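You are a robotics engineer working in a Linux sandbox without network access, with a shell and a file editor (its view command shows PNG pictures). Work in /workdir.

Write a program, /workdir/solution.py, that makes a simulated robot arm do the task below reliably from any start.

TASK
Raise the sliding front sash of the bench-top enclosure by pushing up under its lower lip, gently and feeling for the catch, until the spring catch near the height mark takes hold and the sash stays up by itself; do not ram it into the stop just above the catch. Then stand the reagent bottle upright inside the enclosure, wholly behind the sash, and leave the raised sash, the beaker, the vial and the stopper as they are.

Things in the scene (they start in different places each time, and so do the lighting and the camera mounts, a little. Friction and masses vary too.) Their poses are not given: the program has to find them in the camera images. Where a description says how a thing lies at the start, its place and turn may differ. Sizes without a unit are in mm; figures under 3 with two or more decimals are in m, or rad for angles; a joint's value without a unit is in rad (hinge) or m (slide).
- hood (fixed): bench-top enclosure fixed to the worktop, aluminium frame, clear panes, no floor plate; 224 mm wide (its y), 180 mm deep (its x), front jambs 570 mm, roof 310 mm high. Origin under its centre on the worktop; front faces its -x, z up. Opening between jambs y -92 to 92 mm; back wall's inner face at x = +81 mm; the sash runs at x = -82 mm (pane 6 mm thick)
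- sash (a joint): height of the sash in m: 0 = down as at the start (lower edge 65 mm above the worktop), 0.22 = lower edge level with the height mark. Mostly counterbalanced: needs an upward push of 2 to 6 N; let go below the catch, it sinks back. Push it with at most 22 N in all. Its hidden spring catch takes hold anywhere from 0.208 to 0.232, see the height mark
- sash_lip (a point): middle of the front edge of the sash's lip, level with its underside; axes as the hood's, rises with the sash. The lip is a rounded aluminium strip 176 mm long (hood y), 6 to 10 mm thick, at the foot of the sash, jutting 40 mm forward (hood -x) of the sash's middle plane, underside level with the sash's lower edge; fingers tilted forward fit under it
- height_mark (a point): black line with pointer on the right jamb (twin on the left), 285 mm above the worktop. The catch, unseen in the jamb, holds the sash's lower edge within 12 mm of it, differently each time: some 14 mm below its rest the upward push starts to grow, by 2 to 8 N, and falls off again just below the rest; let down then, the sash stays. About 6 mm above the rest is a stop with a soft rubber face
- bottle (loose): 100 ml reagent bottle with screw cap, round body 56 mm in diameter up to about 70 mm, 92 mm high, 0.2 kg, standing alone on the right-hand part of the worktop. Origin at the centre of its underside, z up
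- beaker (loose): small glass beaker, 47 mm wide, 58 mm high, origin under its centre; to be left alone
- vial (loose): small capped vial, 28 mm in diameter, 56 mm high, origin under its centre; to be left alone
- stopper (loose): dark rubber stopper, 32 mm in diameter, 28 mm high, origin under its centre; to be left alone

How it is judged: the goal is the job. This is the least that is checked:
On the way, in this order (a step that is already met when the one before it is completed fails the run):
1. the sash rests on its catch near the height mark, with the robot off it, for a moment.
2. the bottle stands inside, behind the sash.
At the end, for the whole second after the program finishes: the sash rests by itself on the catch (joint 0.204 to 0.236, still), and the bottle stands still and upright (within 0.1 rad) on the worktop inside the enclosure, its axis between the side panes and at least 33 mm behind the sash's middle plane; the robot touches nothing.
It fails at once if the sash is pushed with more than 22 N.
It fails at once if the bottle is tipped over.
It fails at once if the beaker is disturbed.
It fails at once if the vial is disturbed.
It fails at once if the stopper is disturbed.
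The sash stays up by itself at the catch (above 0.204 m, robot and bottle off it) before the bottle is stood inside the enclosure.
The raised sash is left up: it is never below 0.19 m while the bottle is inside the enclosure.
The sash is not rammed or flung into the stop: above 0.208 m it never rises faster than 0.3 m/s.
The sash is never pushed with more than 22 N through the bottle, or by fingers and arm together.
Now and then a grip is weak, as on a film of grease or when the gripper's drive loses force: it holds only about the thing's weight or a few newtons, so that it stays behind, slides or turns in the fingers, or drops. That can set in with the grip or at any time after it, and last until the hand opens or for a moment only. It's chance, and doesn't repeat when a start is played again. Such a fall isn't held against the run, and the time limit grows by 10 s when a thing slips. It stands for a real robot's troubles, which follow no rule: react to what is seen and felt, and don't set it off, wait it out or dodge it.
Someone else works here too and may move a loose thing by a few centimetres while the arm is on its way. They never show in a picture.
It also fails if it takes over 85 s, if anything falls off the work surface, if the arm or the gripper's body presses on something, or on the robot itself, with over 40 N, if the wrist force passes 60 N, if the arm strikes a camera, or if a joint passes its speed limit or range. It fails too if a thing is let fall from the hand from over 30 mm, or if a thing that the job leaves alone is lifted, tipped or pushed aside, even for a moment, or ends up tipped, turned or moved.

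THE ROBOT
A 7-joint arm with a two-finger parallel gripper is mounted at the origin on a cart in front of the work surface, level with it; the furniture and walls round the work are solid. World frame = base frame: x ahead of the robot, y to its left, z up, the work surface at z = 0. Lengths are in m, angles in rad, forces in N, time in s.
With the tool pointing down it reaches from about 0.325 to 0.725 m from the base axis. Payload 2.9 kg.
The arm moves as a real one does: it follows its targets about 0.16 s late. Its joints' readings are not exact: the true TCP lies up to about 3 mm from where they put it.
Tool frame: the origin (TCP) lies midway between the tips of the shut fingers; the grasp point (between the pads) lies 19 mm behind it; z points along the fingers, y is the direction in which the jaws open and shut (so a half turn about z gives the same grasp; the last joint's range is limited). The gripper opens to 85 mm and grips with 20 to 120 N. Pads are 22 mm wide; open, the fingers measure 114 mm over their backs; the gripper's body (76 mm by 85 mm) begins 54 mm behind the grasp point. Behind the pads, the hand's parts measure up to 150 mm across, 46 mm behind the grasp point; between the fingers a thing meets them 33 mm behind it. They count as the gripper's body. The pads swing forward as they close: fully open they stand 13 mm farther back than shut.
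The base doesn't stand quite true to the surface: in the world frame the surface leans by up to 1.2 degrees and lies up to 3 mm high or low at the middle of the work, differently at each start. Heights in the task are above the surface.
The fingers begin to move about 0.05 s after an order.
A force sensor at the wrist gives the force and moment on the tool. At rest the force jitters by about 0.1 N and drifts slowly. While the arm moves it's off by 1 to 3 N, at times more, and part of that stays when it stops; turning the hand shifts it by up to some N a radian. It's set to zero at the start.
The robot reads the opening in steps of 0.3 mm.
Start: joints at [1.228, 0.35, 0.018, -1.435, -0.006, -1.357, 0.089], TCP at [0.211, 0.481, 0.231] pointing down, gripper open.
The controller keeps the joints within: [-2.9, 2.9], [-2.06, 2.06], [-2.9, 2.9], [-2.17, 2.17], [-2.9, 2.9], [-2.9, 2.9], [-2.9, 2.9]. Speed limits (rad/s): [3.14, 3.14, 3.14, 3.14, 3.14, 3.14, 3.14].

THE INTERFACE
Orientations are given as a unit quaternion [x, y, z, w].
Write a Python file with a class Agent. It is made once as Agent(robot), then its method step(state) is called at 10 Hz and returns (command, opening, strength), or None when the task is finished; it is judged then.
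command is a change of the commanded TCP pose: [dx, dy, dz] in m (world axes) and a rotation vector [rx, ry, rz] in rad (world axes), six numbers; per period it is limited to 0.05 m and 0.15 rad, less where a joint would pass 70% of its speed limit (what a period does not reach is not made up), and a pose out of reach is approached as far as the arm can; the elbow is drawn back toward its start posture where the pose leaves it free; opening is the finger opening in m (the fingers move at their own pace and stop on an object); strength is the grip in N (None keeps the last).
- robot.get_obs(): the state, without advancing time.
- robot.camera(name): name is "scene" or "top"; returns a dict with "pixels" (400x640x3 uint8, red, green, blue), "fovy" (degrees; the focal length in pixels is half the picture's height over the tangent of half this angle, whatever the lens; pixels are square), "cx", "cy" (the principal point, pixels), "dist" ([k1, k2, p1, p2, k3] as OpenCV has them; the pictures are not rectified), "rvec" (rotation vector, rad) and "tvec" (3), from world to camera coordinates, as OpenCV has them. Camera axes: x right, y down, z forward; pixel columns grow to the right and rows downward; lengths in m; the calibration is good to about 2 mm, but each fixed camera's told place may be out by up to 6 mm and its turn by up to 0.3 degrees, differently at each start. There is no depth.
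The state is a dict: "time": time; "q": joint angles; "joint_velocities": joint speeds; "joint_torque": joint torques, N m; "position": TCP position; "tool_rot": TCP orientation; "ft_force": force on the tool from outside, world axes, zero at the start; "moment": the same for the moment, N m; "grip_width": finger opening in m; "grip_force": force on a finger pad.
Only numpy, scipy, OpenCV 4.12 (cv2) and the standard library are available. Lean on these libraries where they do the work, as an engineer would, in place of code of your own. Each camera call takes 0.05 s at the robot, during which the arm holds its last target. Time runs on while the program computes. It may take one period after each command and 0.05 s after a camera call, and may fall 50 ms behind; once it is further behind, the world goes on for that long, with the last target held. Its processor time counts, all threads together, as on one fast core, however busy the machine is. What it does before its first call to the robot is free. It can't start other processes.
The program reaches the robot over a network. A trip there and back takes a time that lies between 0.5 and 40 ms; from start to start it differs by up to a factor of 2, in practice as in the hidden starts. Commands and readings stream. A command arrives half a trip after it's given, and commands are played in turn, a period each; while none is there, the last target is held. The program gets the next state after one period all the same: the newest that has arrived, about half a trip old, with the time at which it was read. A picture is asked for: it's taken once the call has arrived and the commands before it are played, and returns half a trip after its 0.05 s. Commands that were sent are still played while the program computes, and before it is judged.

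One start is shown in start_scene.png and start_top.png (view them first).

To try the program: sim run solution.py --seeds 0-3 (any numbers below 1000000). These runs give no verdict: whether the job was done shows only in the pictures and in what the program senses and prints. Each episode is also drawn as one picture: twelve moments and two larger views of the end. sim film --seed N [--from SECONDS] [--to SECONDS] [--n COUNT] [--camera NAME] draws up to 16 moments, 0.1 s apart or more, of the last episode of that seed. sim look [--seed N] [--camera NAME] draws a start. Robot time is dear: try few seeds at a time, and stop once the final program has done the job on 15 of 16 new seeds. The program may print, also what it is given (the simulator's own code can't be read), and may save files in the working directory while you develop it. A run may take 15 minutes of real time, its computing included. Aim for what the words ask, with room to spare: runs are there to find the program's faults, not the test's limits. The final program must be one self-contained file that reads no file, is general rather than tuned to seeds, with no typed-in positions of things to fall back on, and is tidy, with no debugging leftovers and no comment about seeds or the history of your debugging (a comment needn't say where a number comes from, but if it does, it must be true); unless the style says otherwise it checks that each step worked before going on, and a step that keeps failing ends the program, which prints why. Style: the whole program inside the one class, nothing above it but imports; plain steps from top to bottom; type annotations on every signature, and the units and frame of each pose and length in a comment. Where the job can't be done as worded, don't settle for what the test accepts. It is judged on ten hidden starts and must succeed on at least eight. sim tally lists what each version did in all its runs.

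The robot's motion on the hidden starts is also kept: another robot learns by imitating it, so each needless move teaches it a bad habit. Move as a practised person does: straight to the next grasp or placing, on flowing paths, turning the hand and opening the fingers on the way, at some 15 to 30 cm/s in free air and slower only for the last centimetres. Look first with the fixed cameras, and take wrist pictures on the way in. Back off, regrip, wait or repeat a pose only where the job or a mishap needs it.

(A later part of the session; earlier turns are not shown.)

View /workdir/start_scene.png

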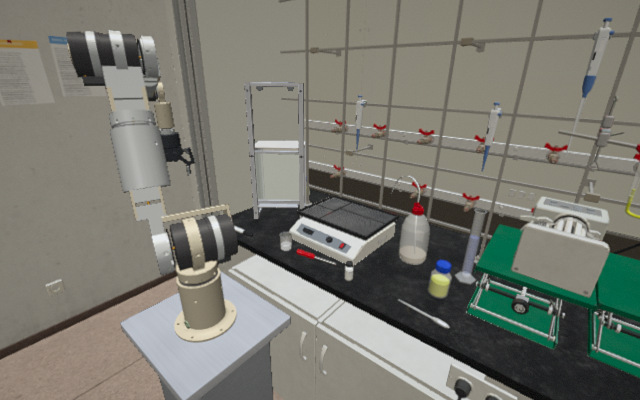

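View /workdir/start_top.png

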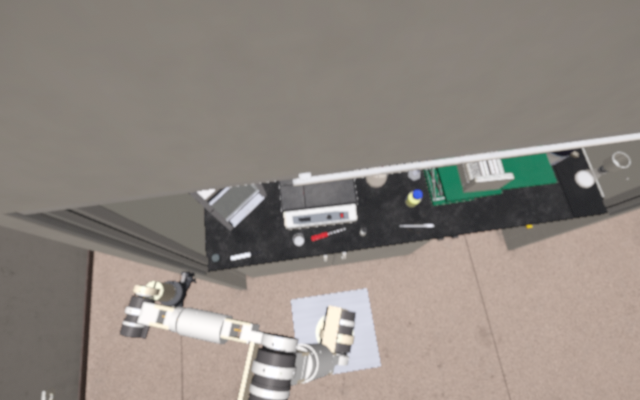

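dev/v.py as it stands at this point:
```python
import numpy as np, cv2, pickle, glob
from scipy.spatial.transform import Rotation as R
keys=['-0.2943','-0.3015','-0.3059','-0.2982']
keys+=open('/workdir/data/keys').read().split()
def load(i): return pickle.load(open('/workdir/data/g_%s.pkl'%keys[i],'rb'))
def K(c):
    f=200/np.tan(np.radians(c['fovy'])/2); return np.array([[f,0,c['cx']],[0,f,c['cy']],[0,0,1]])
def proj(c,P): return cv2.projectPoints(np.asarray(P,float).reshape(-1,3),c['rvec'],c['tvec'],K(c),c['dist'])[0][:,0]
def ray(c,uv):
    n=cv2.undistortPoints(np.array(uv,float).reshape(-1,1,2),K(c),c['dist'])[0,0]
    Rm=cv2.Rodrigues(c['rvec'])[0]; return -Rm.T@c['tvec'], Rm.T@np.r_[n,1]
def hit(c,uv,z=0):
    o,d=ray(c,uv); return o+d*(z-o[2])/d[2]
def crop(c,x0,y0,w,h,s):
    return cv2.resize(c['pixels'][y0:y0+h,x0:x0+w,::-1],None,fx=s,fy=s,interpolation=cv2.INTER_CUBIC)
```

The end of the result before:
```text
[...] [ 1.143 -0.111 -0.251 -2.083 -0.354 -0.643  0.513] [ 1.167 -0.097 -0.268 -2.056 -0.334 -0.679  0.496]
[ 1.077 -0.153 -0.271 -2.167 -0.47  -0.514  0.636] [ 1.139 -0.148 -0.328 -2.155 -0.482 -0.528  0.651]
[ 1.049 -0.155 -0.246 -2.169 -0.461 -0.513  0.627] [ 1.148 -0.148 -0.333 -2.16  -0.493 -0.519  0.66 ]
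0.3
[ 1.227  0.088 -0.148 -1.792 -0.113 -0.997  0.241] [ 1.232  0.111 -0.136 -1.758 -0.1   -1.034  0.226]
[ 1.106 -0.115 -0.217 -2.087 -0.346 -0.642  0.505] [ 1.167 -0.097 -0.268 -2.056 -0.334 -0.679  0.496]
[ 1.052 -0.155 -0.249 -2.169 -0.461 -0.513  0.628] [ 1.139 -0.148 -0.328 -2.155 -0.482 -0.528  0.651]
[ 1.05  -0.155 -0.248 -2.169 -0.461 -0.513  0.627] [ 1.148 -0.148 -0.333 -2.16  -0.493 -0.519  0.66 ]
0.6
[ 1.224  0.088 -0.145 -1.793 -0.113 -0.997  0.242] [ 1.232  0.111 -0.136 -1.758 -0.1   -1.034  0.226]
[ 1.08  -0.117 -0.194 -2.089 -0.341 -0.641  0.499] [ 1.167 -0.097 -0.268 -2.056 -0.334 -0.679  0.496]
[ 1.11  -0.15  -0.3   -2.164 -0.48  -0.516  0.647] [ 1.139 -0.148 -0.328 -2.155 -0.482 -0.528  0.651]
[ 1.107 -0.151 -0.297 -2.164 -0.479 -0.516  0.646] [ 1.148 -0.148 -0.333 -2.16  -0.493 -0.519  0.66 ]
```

```bash
cd /workdir/dev; cat > p1.py <<'E'
from v import *
from scipy.optimize import least_squares
import time
np.set_printoptions(precision=3,suppress=True,linewidth=170)
def sample(img,uv):
    uv=uv.astype(np.float32); return cv2.remap(img,uv[...,0],uv[...,1],cv2.INTER_LINEAR,borderMode=cv2.BORDER_REPLICATE)
def coarse(c):
    g=c['pixels'].astype(np.float32).mean(2)
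    st=.004; X,Y=np.meshgrid(np.arange(.3,.75,st),np.arange(-.6,.6,st),indexing='ij')
    m=sample(g,proj(c,np.stack([X,Y,0*X+.07],-1)).reshape(*X.shape,2))
    m=cv2.GaussianBlur(m,(0,0),.7); I,J=np.indices(m.shape,dtype=np.float32)
    best=[]
    for yaw in np.arange(-1,1.01,.05):
        def at(a,b):
            dx=(a*np.cos(yaw)-b*np.sin(yaw))/st; dy=(a*np.sin(yaw)+b*np.cos(yaw))/st
            return cv2.warpAffine(m,np.array([[1,0,-dy],[0,1,-dx]]),m.shape[::-1],borderMode=cv2.BORDER_REPLICATE)
        ys=np.linspace(-.076,.076,5)
        s=np.min([at(a,b) for b in ys for a in (.009,.019)],0)-np.max([at(-.012,b) for b in ys[:4]]+[at(.004,-.1),at(0,.104)],0)
        k=np.unravel_index(s.argmax(),s.shape); best.append((s[k],X[k],Y[k],yaw))
    best=np.array(sorted(best,reverse=True)); o=best[np.hypot(*(best[:,1:3]-best[0,1:3]).T)>.05]
    return best[0],o[0]
def H(h,P):
    return R.from_rotvec([0,0,h[3]]).apply(P)+h[:3]
if __name__=='__main__':
  tiles=[];t2=[]
  for i in range(16):
    d=load(i);t=time.time();b,o=coarse(d['top'][0]);print(i,b,o,round(time.time()-t,3))
    h=np.r_[b[1]+.122*np.cos(b[3]),b[2]+.122*np.sin(b[3]),0,b[3]]
    for nm,T,(x0,y0,w,hh,s) in(('scene',tiles,(230,75,85,165,5)),('top',t2,(190,160,100,80,4))):
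        c=d[nm][0];im=crop(c,x0,y0,w,hh,s)
        for u in proj(c,H(h,[[-.092,a*.102,z] for a in(-1,1) for z in (0,.285,.57)]+[[-.122,a,.065] for a in (-.088,0,.088)])):
            cv2.circle(im,tuple(((u-[x0,y0]+.5)*s).astype(int)),2,(0,0,255),-1)
        T.append(im)
  cv2.imwrite('../pics/a.png',np.vstack([np.hstack(tiles[k:k+4]) for k in (0,4)]))
  cv2.imwrite('../pics/b.png',np.vstack([np.hstack(t2[k:k+4]) for k in (0,4,8,12)]))
E
python3 p1.py
```

View /workdir/pics/a.png

View /workdir/pics/b.png

```text
0 [129.565   0.488   0.292   0.3  ] [71.238  0.424 -0.08   0.   ] 0.184
1 [108.446   0.5     0.296   0.7  ] [66.135  0.42  -0.076  0.05 ] 0.168
2 [127.246   0.5     0.284   0.35 ] [82.792  0.428 -0.08   0.   ] 0.152
3 [126.785   0.46    0.26    0.55 ] [61.294  0.42  -0.068  0.   ] 0.167
4 [130.867   0.492   0.304   0.35 ] [83.871  0.416 -0.068  0.   ] 0.165
5 [122.696   0.508   0.312   0.4  ] [89.479  0.42  -0.076  0.   ] 0.162
6 [116.601   0.436   0.268   0.45 ] [63.57   0.424 -0.076  0.   ] 0.158
7 [129.572   0.488   0.32    0.4  ] [87.719  0.424 -0.084  0.05 ] 0.162
8 [129.746   0.484   0.3     0.6  ] [78.412  0.424 -0.088  0.05 ] 0.164
9 [117.298   0.528   0.264   0.6  ] [84.414  0.432 -0.08   0.05 ] 0.164
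10 [109.697   0.476   0.292   0.35 ] [66.85   0.424 -0.084  0.05 ] 0.121
11 [126.158   0.404   0.296   0.35 ] [82.678  0.556  0.356  0.45 ] 0.116
12 [139.498   0.464   0.332   0.35 ] [78.542  0.428  0.072 -0.15 ] 0.117
13 [107.321   0.52    0.32    0.4  ] [45.689  0.436 -0.08   0.05 ] 0.116
14 [114.743   0.516   0.264   0.65 ] [82.9    0.42  -0.064  0.05 ] 0.135
15 [110.377   0.496   0.328   0.3  ] [66.039  0.42  -0.076  0.   ] 0.148
```

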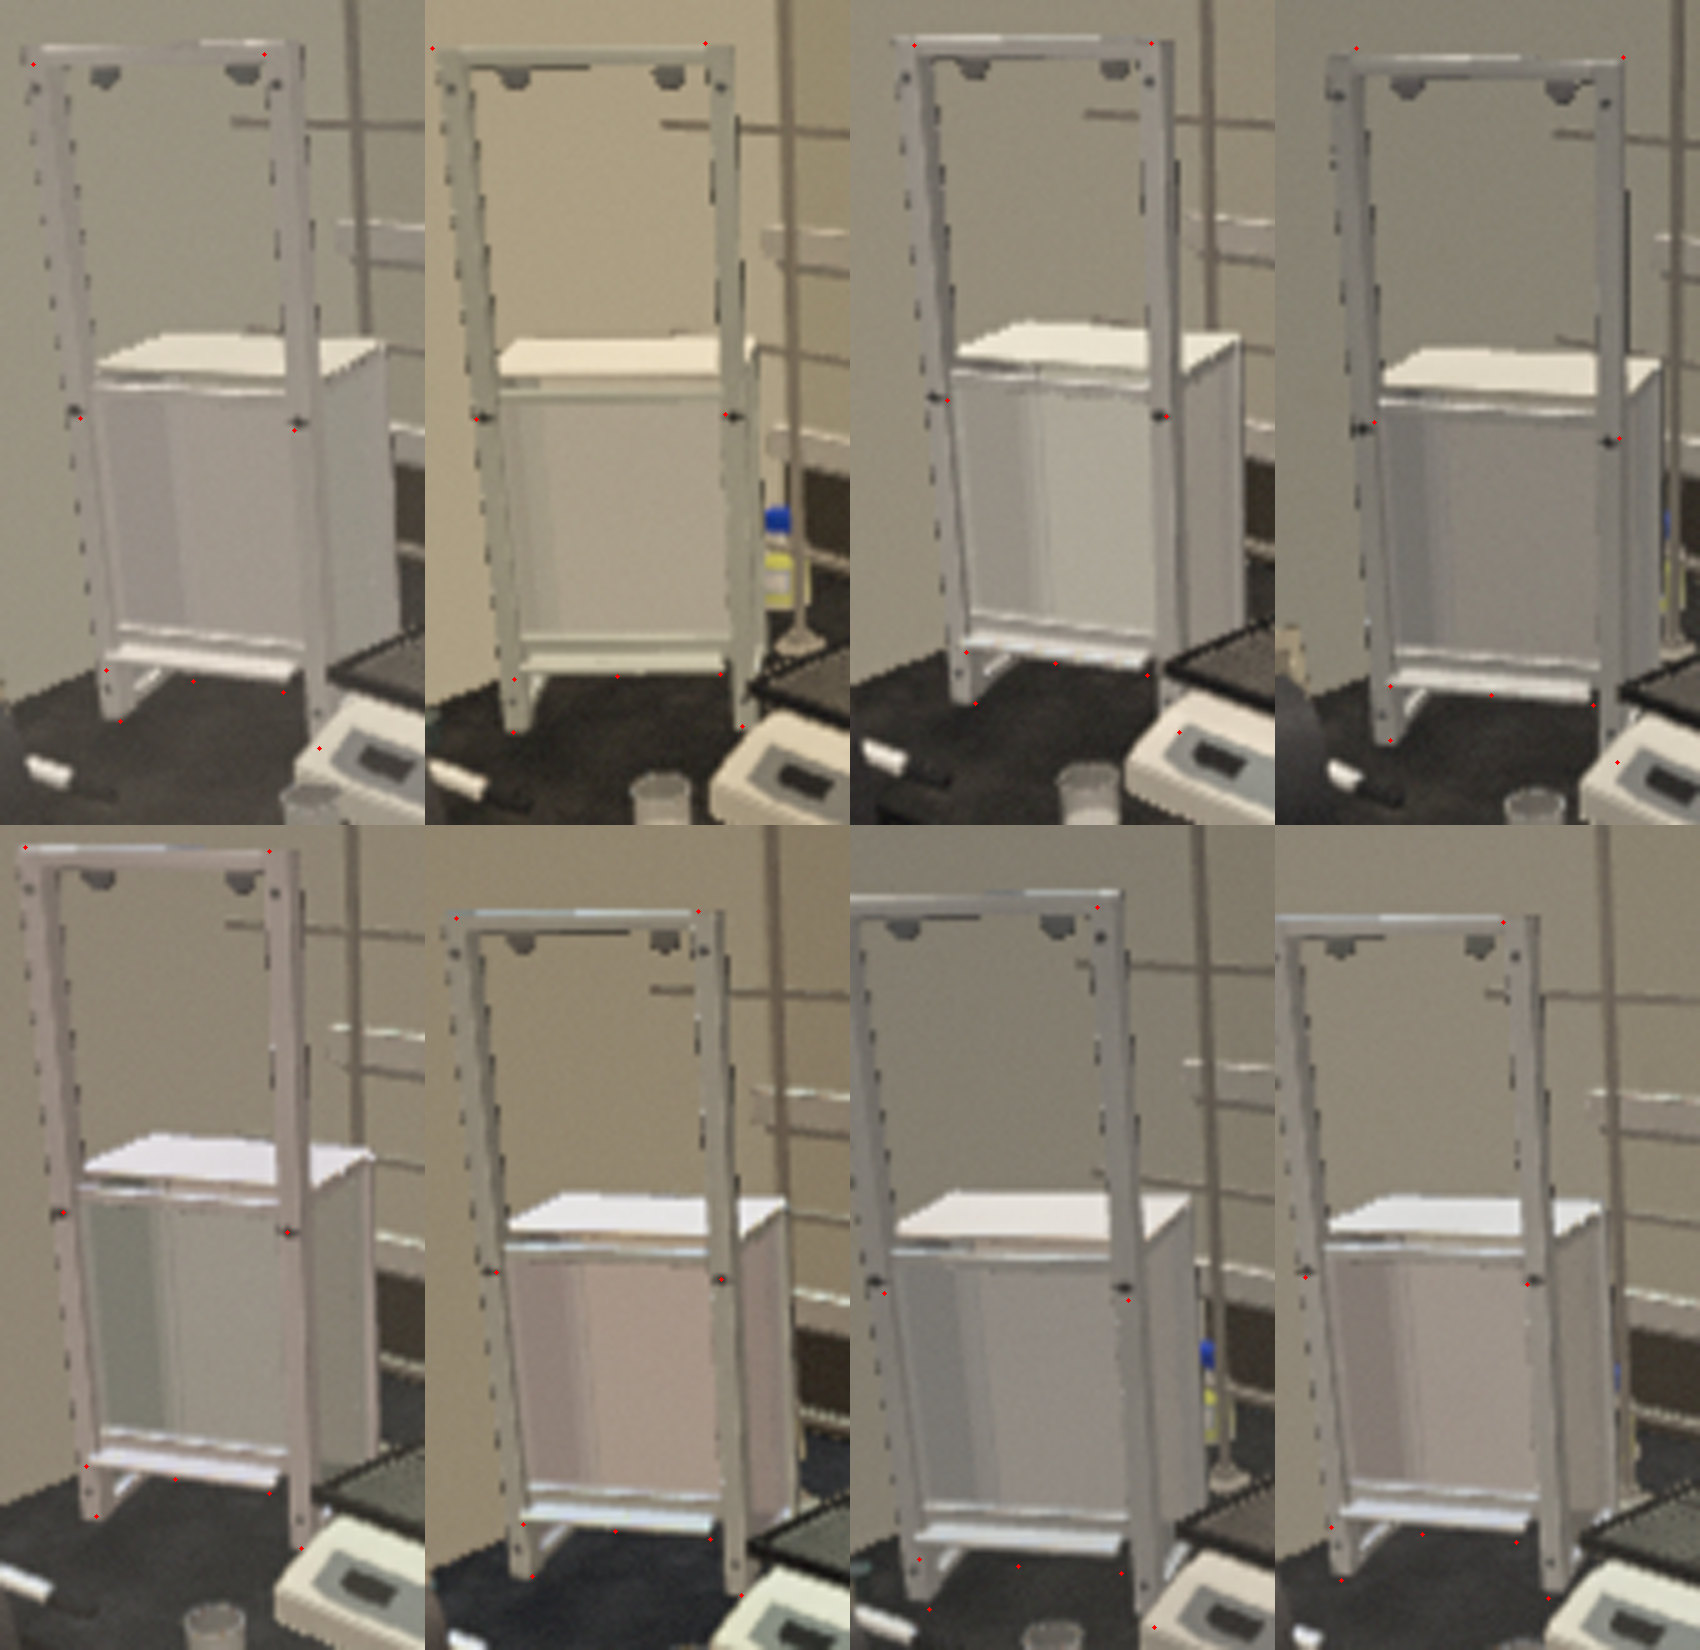

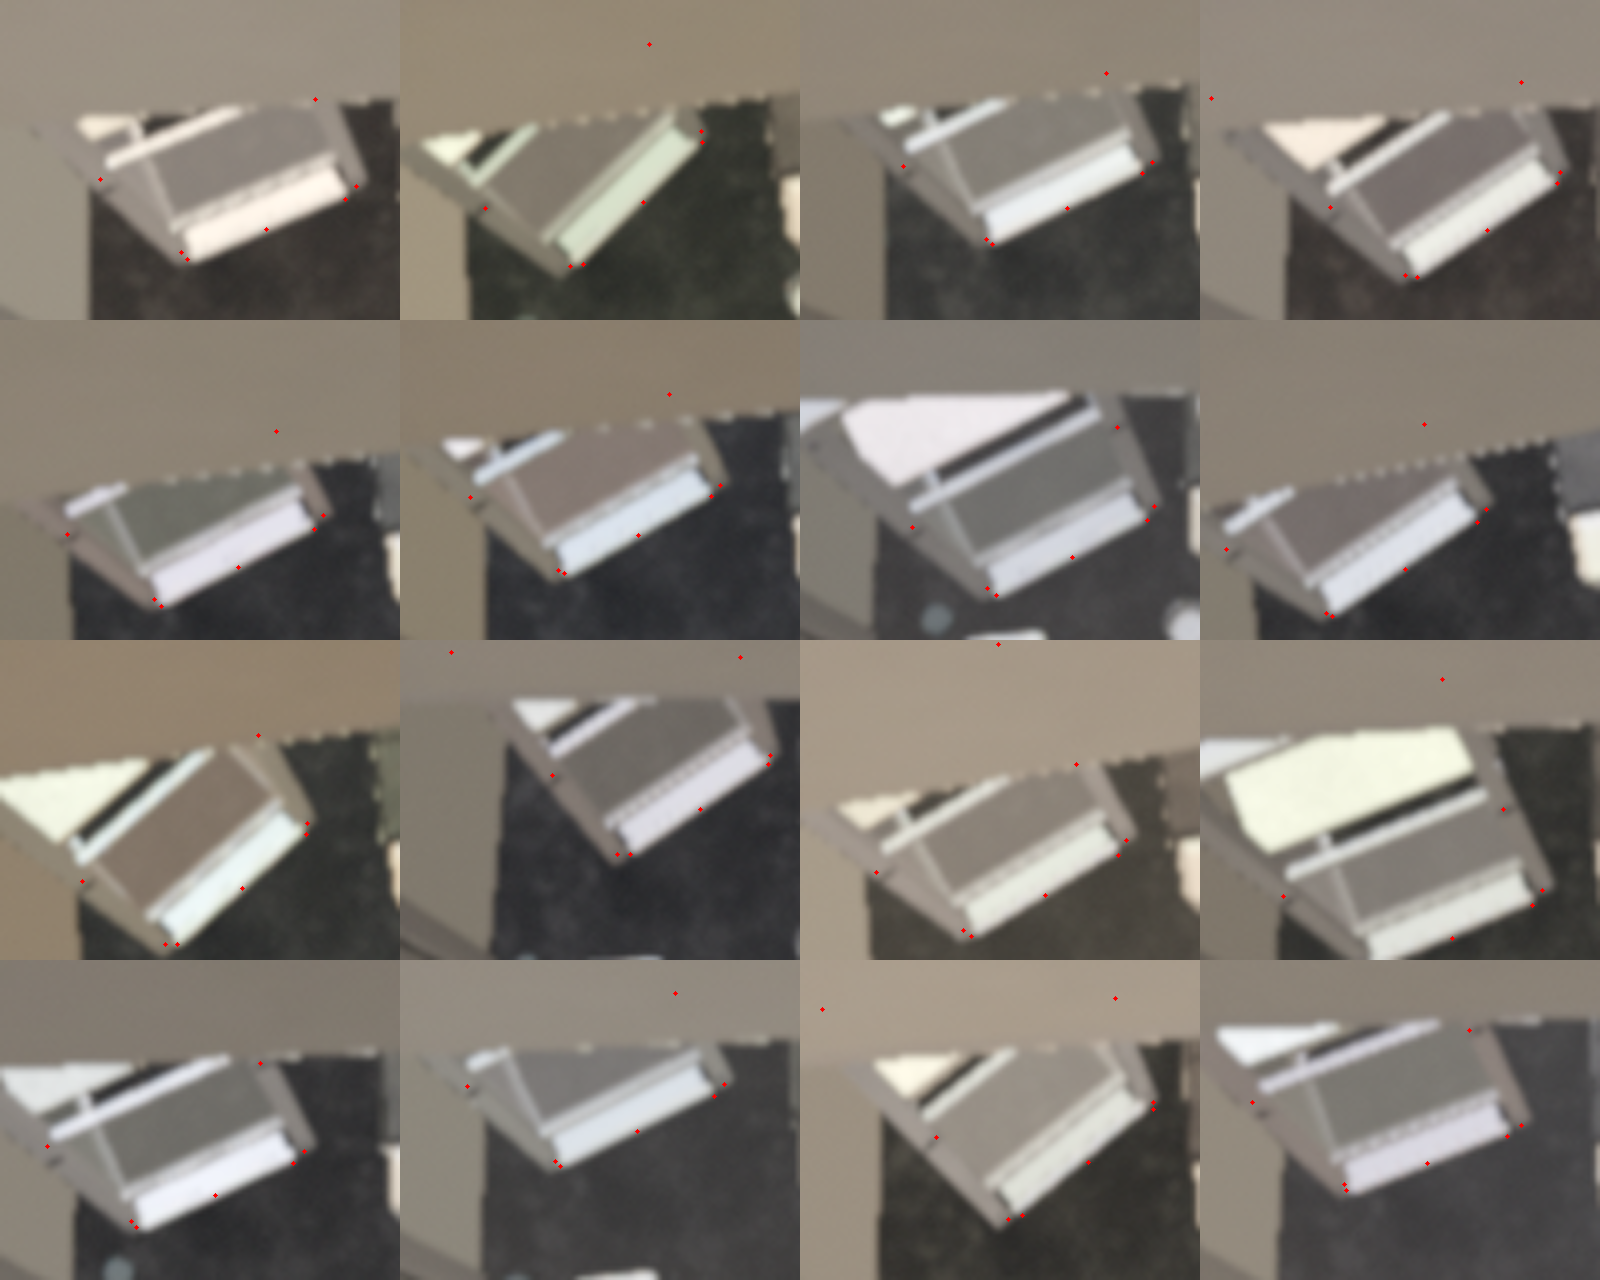

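```bash
cd /workdir/dev; cat > p2.py <<'E'
from p1 import *
from scipy import ndimage as ni
def edges(img,uv,n,reach):
    t=np.arange(-reach,reach+.01,.25)
    pts=uv[:,None]+t[None,:,None]*n[:,None]
    prof=sample(img,pts)
    g=-ni.gaussian_filter1d(prof,3,order=1,axis=1,mode='nearest')*4
    w=np.clip(g-.6*g.max(1,keepdims=True),0,None)*(np.abs(t-t[g.argmax(1),None])<1.6)
    return uv+n*((w@t)/(w.sum(1)+1e-9))[:,None],g.max(1)
def refine(d,b):
    top,sc=d['top'][0],d['scene'][0]
    h=np.r_[b[1]+.122*np.cos(b[3]),b[2]+.122*np.sin(b[3]),0,b[3]]
    gt,gs=[c['pixels'].astype(np.float32).mean(2) for c in(top,sc)]
    E=[(top,gt,[[-.121,y,.068] for y in np.linspace(-.07,.07,8)],[0,1,0],[-1,0,0],3,8**-.5*2),
       (top,gt,[[-.110,.088,.07]],[1,0,0],[0,1,0],3,1),(top,gt,[[-.110,-.088,.07]],[1,0,0],[0,-1,0],3,1),
       (sc,gs,[[-.120,y,.065] for y in np.linspace(-.06,.06,6)],[0,1,0],[0,0,-1],5,6**-.5*1.5)]
    obs=[]
    for c,g,P,tan,out,reach,w in E:
        P=np.array(P);uv=proj(c,H(h,P));t=proj(c,H(h,P+.001*np.array(tan)))-uv;n=t[:,::-1]*[1,-1];n/=np.linalg.norm(n,axis=1,keepdims=True)
        n*=np.sign(((proj(c,H(h,P+.001*np.array(out)))-uv)*n).sum(1))[:,None]
        q,s=edges(g,uv,n,reach);obs.append((c,P,q,n,w,s))
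    M=np.array([[-.092,.102,.285],[-.092,-.102,.285]])
    resp=ni.gaussian_filter(gs,(1,1.1),order=(2,0))
    u=proj(sc,H(h,M));grid=np.stack(np.meshgrid(*[np.arange(-6,6.1,.25)]*2),-1)
    r=np.array([sample(resp,grid+a) for a in u]);mn=ni.maximum_filter(r,(1,5,9)).min(0);k=np.unravel_index(mn.argmax(),mn.shape)
    near=np.abs(grid-grid[k]).max(-1)<2.5
    mk=np.array([a+grid.reshape(-1,2)[(x*near).argmax()] for a,x in zip(u,r)])
    def res(h): return np.concatenate([w*((proj(c,H(h,P))-q)*n).sum(1) for c,P,q,n,w,s in obs]+[.6*(proj(sc,H(h,M))-mk).ravel(),[h[2]/.006]])
    o=least_squares(res,h,x_scale=[.01,.01,.01,.1])
    return o.x,o.fun,mn.max(),[round(x[5].min()) for x in obs]
if __name__=='__main__':
  F=[];HH=[]
  for i in range(16):
    d=load(i);b,o=coarse(d['top'][0]);h,f,m,s=refine(d,b);print(i,h,'%.1f'%m,s,f.round(1)[[0,7,8,9,10,15,16,17,18,19]]);F.append(f);HH.append(h)
  print(np.mean(F,0),np.std(F,0));np.save('hoods.npy',HH)
  B=[]
  for i in range(16):
    d=load(i);uv=[]
    for nm in('top','scene'):
        c=d[nm][0];p=c['pixels'].astype(float);bl=p[...,2]-np.maximum(p[...,0],p[...,1])
        l,n=ni.label(bl>35)
        o=[(np.array(ni.center_of_mass(l==k))[::-1],(l==k).sum(),bl[l==k].max()) for k in range(1,n+1)]
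        o=[x for x in o if np.linalg.norm(hit(c,x[0],.082)[:2]-[.48,-.3])<.15];uv.append(o[0])
    f=least_squares(lambda p:np.r_[proj(d['top'][0],p)[0]-uv[0][0],proj(d['scene'][0],p)[0]-uv[1][0]],[.5,-.3,.08]);print(i,f.x,f.fun.round(1),uv[0][1:],uv[1][1:]);B.append(f.x)
  np.save('bottles.npy',B)
  cv2.imwrite('../pics/a.png',np.vstack([np.hstack([crop(load(i)[nm][0],*(proj(load(i)[nm][0],B[i]-[0,0,.035])[0]-[17,22]).astype(int),34,44,6) for i in range(k,k+8)]) for k in (0,8) for nm in ('top','scene')]))
E
python3 p2.py
```

View /workdir/pics/a.png

```text
0 [0.599 0.326 0.008 0.346] 18.8 [52, 31, 38, 24] [-0.1 -0.1  0.4  0.5  0.5  1.  -0.1  0.1 -0.  -0.1]
1 [0.594 0.373 0.001 0.659] 23.6 [46, 30, 27, 37] [ 0.1 -0.4 -0.4  1.   0.2  0.2 -1.  -0.  -1.3 -0.3]
2 [0.611 0.326 0.004 0.374] 22.3 [51, 35, 34, 28] [-0.   0.   0.6 -0.2 -0.   0.7  0.8 -0.   0.7 -0.7]
3 [ 0.559  0.327 -0.001  0.583] 19.3 [50, 34, 31, 33] [-0.2  0.4  1.3  0.2  0.3 -0.8  0.8 -0.5  1.1 -0.4]
4 [0.603 0.346 0.003 0.369] 20.5 [51, 33, 35, 31] [-0.1 -0.1  0.5  0.6  0.3  0.4 -0.1 -0.2 -0.  -0.4]
5 [0.615 0.358 0.004 0.435] 17.9 [51, 35, 34, 37] [-0.  -0.   0.6  0.4  0.3  0.7  0.2 -0.2  0.2 -0.8]
6 [0.539 0.323 0.011 0.502] 19.5 [43, 30, 30, 27] [-0.4  0.1  0.8  0.5  0.8 -1.5 -0.1  0.1  0.6  0. ]
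7 [0.599 0.366 0.006 0.43 ] 18.7 [50, 32, 37, 29] [-0.2 -0.   0.1  0.5  0.6  0.9 -0.1 -0.  -0.5 -0.6]
8 [0.582 0.367 0.002 0.619] 19.4 [54, 38, 30, 30] [ 0.  -0.2  0.3  0.6  0.3  0.6 -0.3 -0.6 -0.2 -0.6]
9 [0.624 0.333 0.001 0.63 ] 19.4 [49, 36, 27, 52] [-0.1  0.1  1.1  0.1  0.1  0.1  0.9  0.1  0.7 -0.6]
10 [0.588 0.331 0.009 0.396] 21.9 [46, 24, 30, 27] [-0.1 -0.1  0.3  0.7  0.6  1.  -0.4  0.2 -0.3 -0. ]
11 [ 0.52   0.338 -0.006  0.37 ] 24.8 [48, 32, 38, 20] [ 0.   0.1  0.3  0.2  0.3  0.5 -0.1 -0.4  0.4 -0.2]
12 [ 0.574  0.375 -0.003  0.413] 19.9 [52, 34, 41, 30] [-0.1  0.2  0.3  0.1  0.1  0.1  0.4 -0.7  0.2 -0.7]
13 [0.629 0.37  0.001 0.445] 22.4 [47, 29, 32, 36] [-0.1  0.1  0.6  0.1 -0.   0.5  0.6 -0.1  0.3 -0.3]
14 [0.611 0.342 0.004 0.662] 20.5 [48, 29, 23, 47] [-0.2 -0.   0.3  0.   0.3  0.2  0.1 -0.3  0.4 -0.2]
15 [ 0.608  0.365 -0.001  0.362] 20.0 [42, 27, 32, 27] [-0.1  0.1  0.1  0.6  0.3  0.8 -0.3 -0.1 -0.6 -0.2]
[-0.092 -0.074 -0.051 -0.047 -0.047 -0.026 -0.025  0.008  0.449  0.368  0.305  0.331  0.322  0.339 -0.211  0.343  0.095 -0.182  0.096 -0.373  0.449] [0.114 0.084 0.078 0.072 0.088 0.091 0.131 0.16  0.381 0.306 0.212 0.194 0.232 0.268 0.859 0.654 0.498 0.249 0.572 0.229 0.696]
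0 [ 0.447 -0.275  0.093] [-0.5  0.4  0.5 -0.2] (np.int64(84), np.float64(105.0)) (np.int64(136), np.float64(99.0))
1 [ 0.518 -0.306  0.091] [ 0.5 -0.5 -0.5  0.2] (np.int64(83), np.float64(101.0)) (np.int64(119), np.float64(96.0))
2 [ 0.471 -0.27   0.086] [-1.4  1.4  1.4 -0.4] (np.int64(83), np.float64(111.0)) (np.int64(139), np.float64(106.0))
3 [ 0.518 -0.351  0.092] [-1.3  1.1  1.2 -0.3] (np.int64(86), np.float64(111.0)) (np.int64(124), np.float64(107.0))
4 [ 0.457 -0.305  0.098] [-0.  0.  0. -0.] (np.int64(94), np.float64(122.0)) (np.int64(139), np.float64(119.0))
5 [ 0.424 -0.278  0.091] [-0.7  0.7  0.6 -0.2] (np.int64(91), np.float64(125.0)) (np.int64(154), np.float64(130.0))
6 [ 0.461 -0.386  0.104] [-0.9  0.6  0.7 -0.2] (np.int64(91), np.float64(114.0)) (np.int64(165), np.float64(109.0))
7 [ 0.52  -0.33   0.088] [-0.6  0.6  0.6 -0.2] (np.int64(89), np.float64(122.0)) (np.int64(119), np.float64(121.0))
8 [ 0.421 -0.305  0.099] [-0.3  0.4  0.4 -0.1] (np.int64(83), np.float64(117.0)) (np.int64(142), np.float64(99.0))
9 [ 0.423 -0.253  0.095] [-1.3  1.1  1.2 -0.3] (np.int64(88), np.float64(124.0)) (np.int64(145), np.float64(124.0))
10 [ 0.416 -0.291  0.098] [-0.1  0.1  0.1 -0. ] (np.int64(79), np.float64(102.0)) (np.int64(139), np.float64(87.0))
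11 [ 0.52  -0.364  0.092] [-0.5  0.4  0.4 -0.1] (np.int64(84), np.float64(107.0)) (np.int64(132), np.float64(97.0))
12 [ 0.445 -0.25   0.092] [-0.1  0.1  0.1 -0. ] (np.int64(86), np.float64(122.0)) (np.int64(139), np.float64(127.0))
13 [ 0.551 -0.372  0.088] [-0.5  0.4  0.5 -0.1] (np.int64(78), np.float64(114.0)) (np.int64(138), np.float64(105.0))
14 [ 0.439 -0.242  0.095] [-0.3  0.3  0.3 -0.1] (np.int64(85), np.float64(106.0)) (np.int64(127), np.float64(86.0))
15 [ 0.395 -0.241  0.08 ] [-0.3  0.3  0.3 -0.1] (np.int64(90), np.float64(115.0)) (np.int64(138), np.float64(123.0))
```

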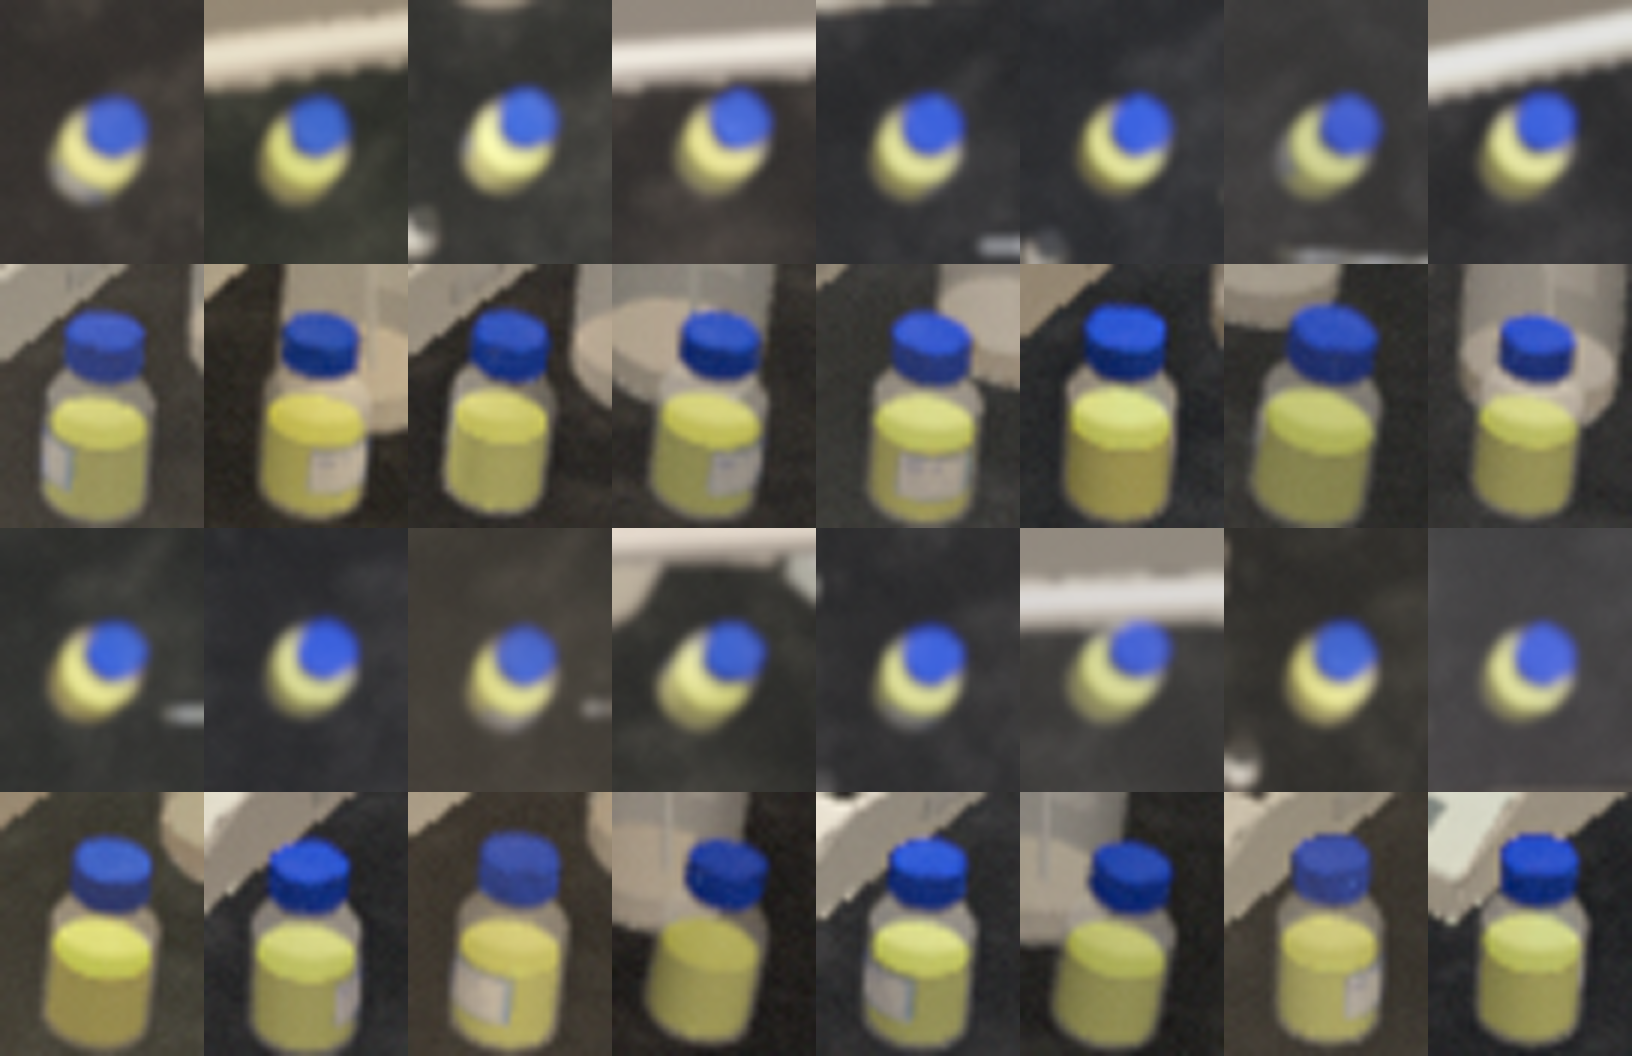

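```bash
cd /workdir/dev; cat > p3.py <<'E'
from p1 import *
B=np.load('bottles.npy');a=np.linspace(0,6.283,40)
rows=[]
for nm in('scene','top'):
  T=[]
  for i in (0,4,5,8,10,12):
    c=load(i)[nm][0];x0,y0=(proj(c,B[i]-[0,0,.04])[0]-[14,22]).astype(int);im=crop(c,x0,y0,28,44,11)
    for r,z in((.028,0),(.028,.07),(.021,.092),(.021,.105)):
        u=proj(c,np.c_[B[i,0]+r*np.cos(a),B[i,1]+r*np.sin(a),0*a+z+B[i,2]-.093])
        cv2.polylines(im,[((u-[x0,y0]+.5)*11).astype(np.int32)],1,(0,0,255) if z<.1 else (0,255,0))
    T.append(im)
  rows.append(np.hstack(T))
cv2.imwrite('../pics/a.png',np.vstack(rows))
E
python3 p3.py
```

View /workdir/pics/a.png

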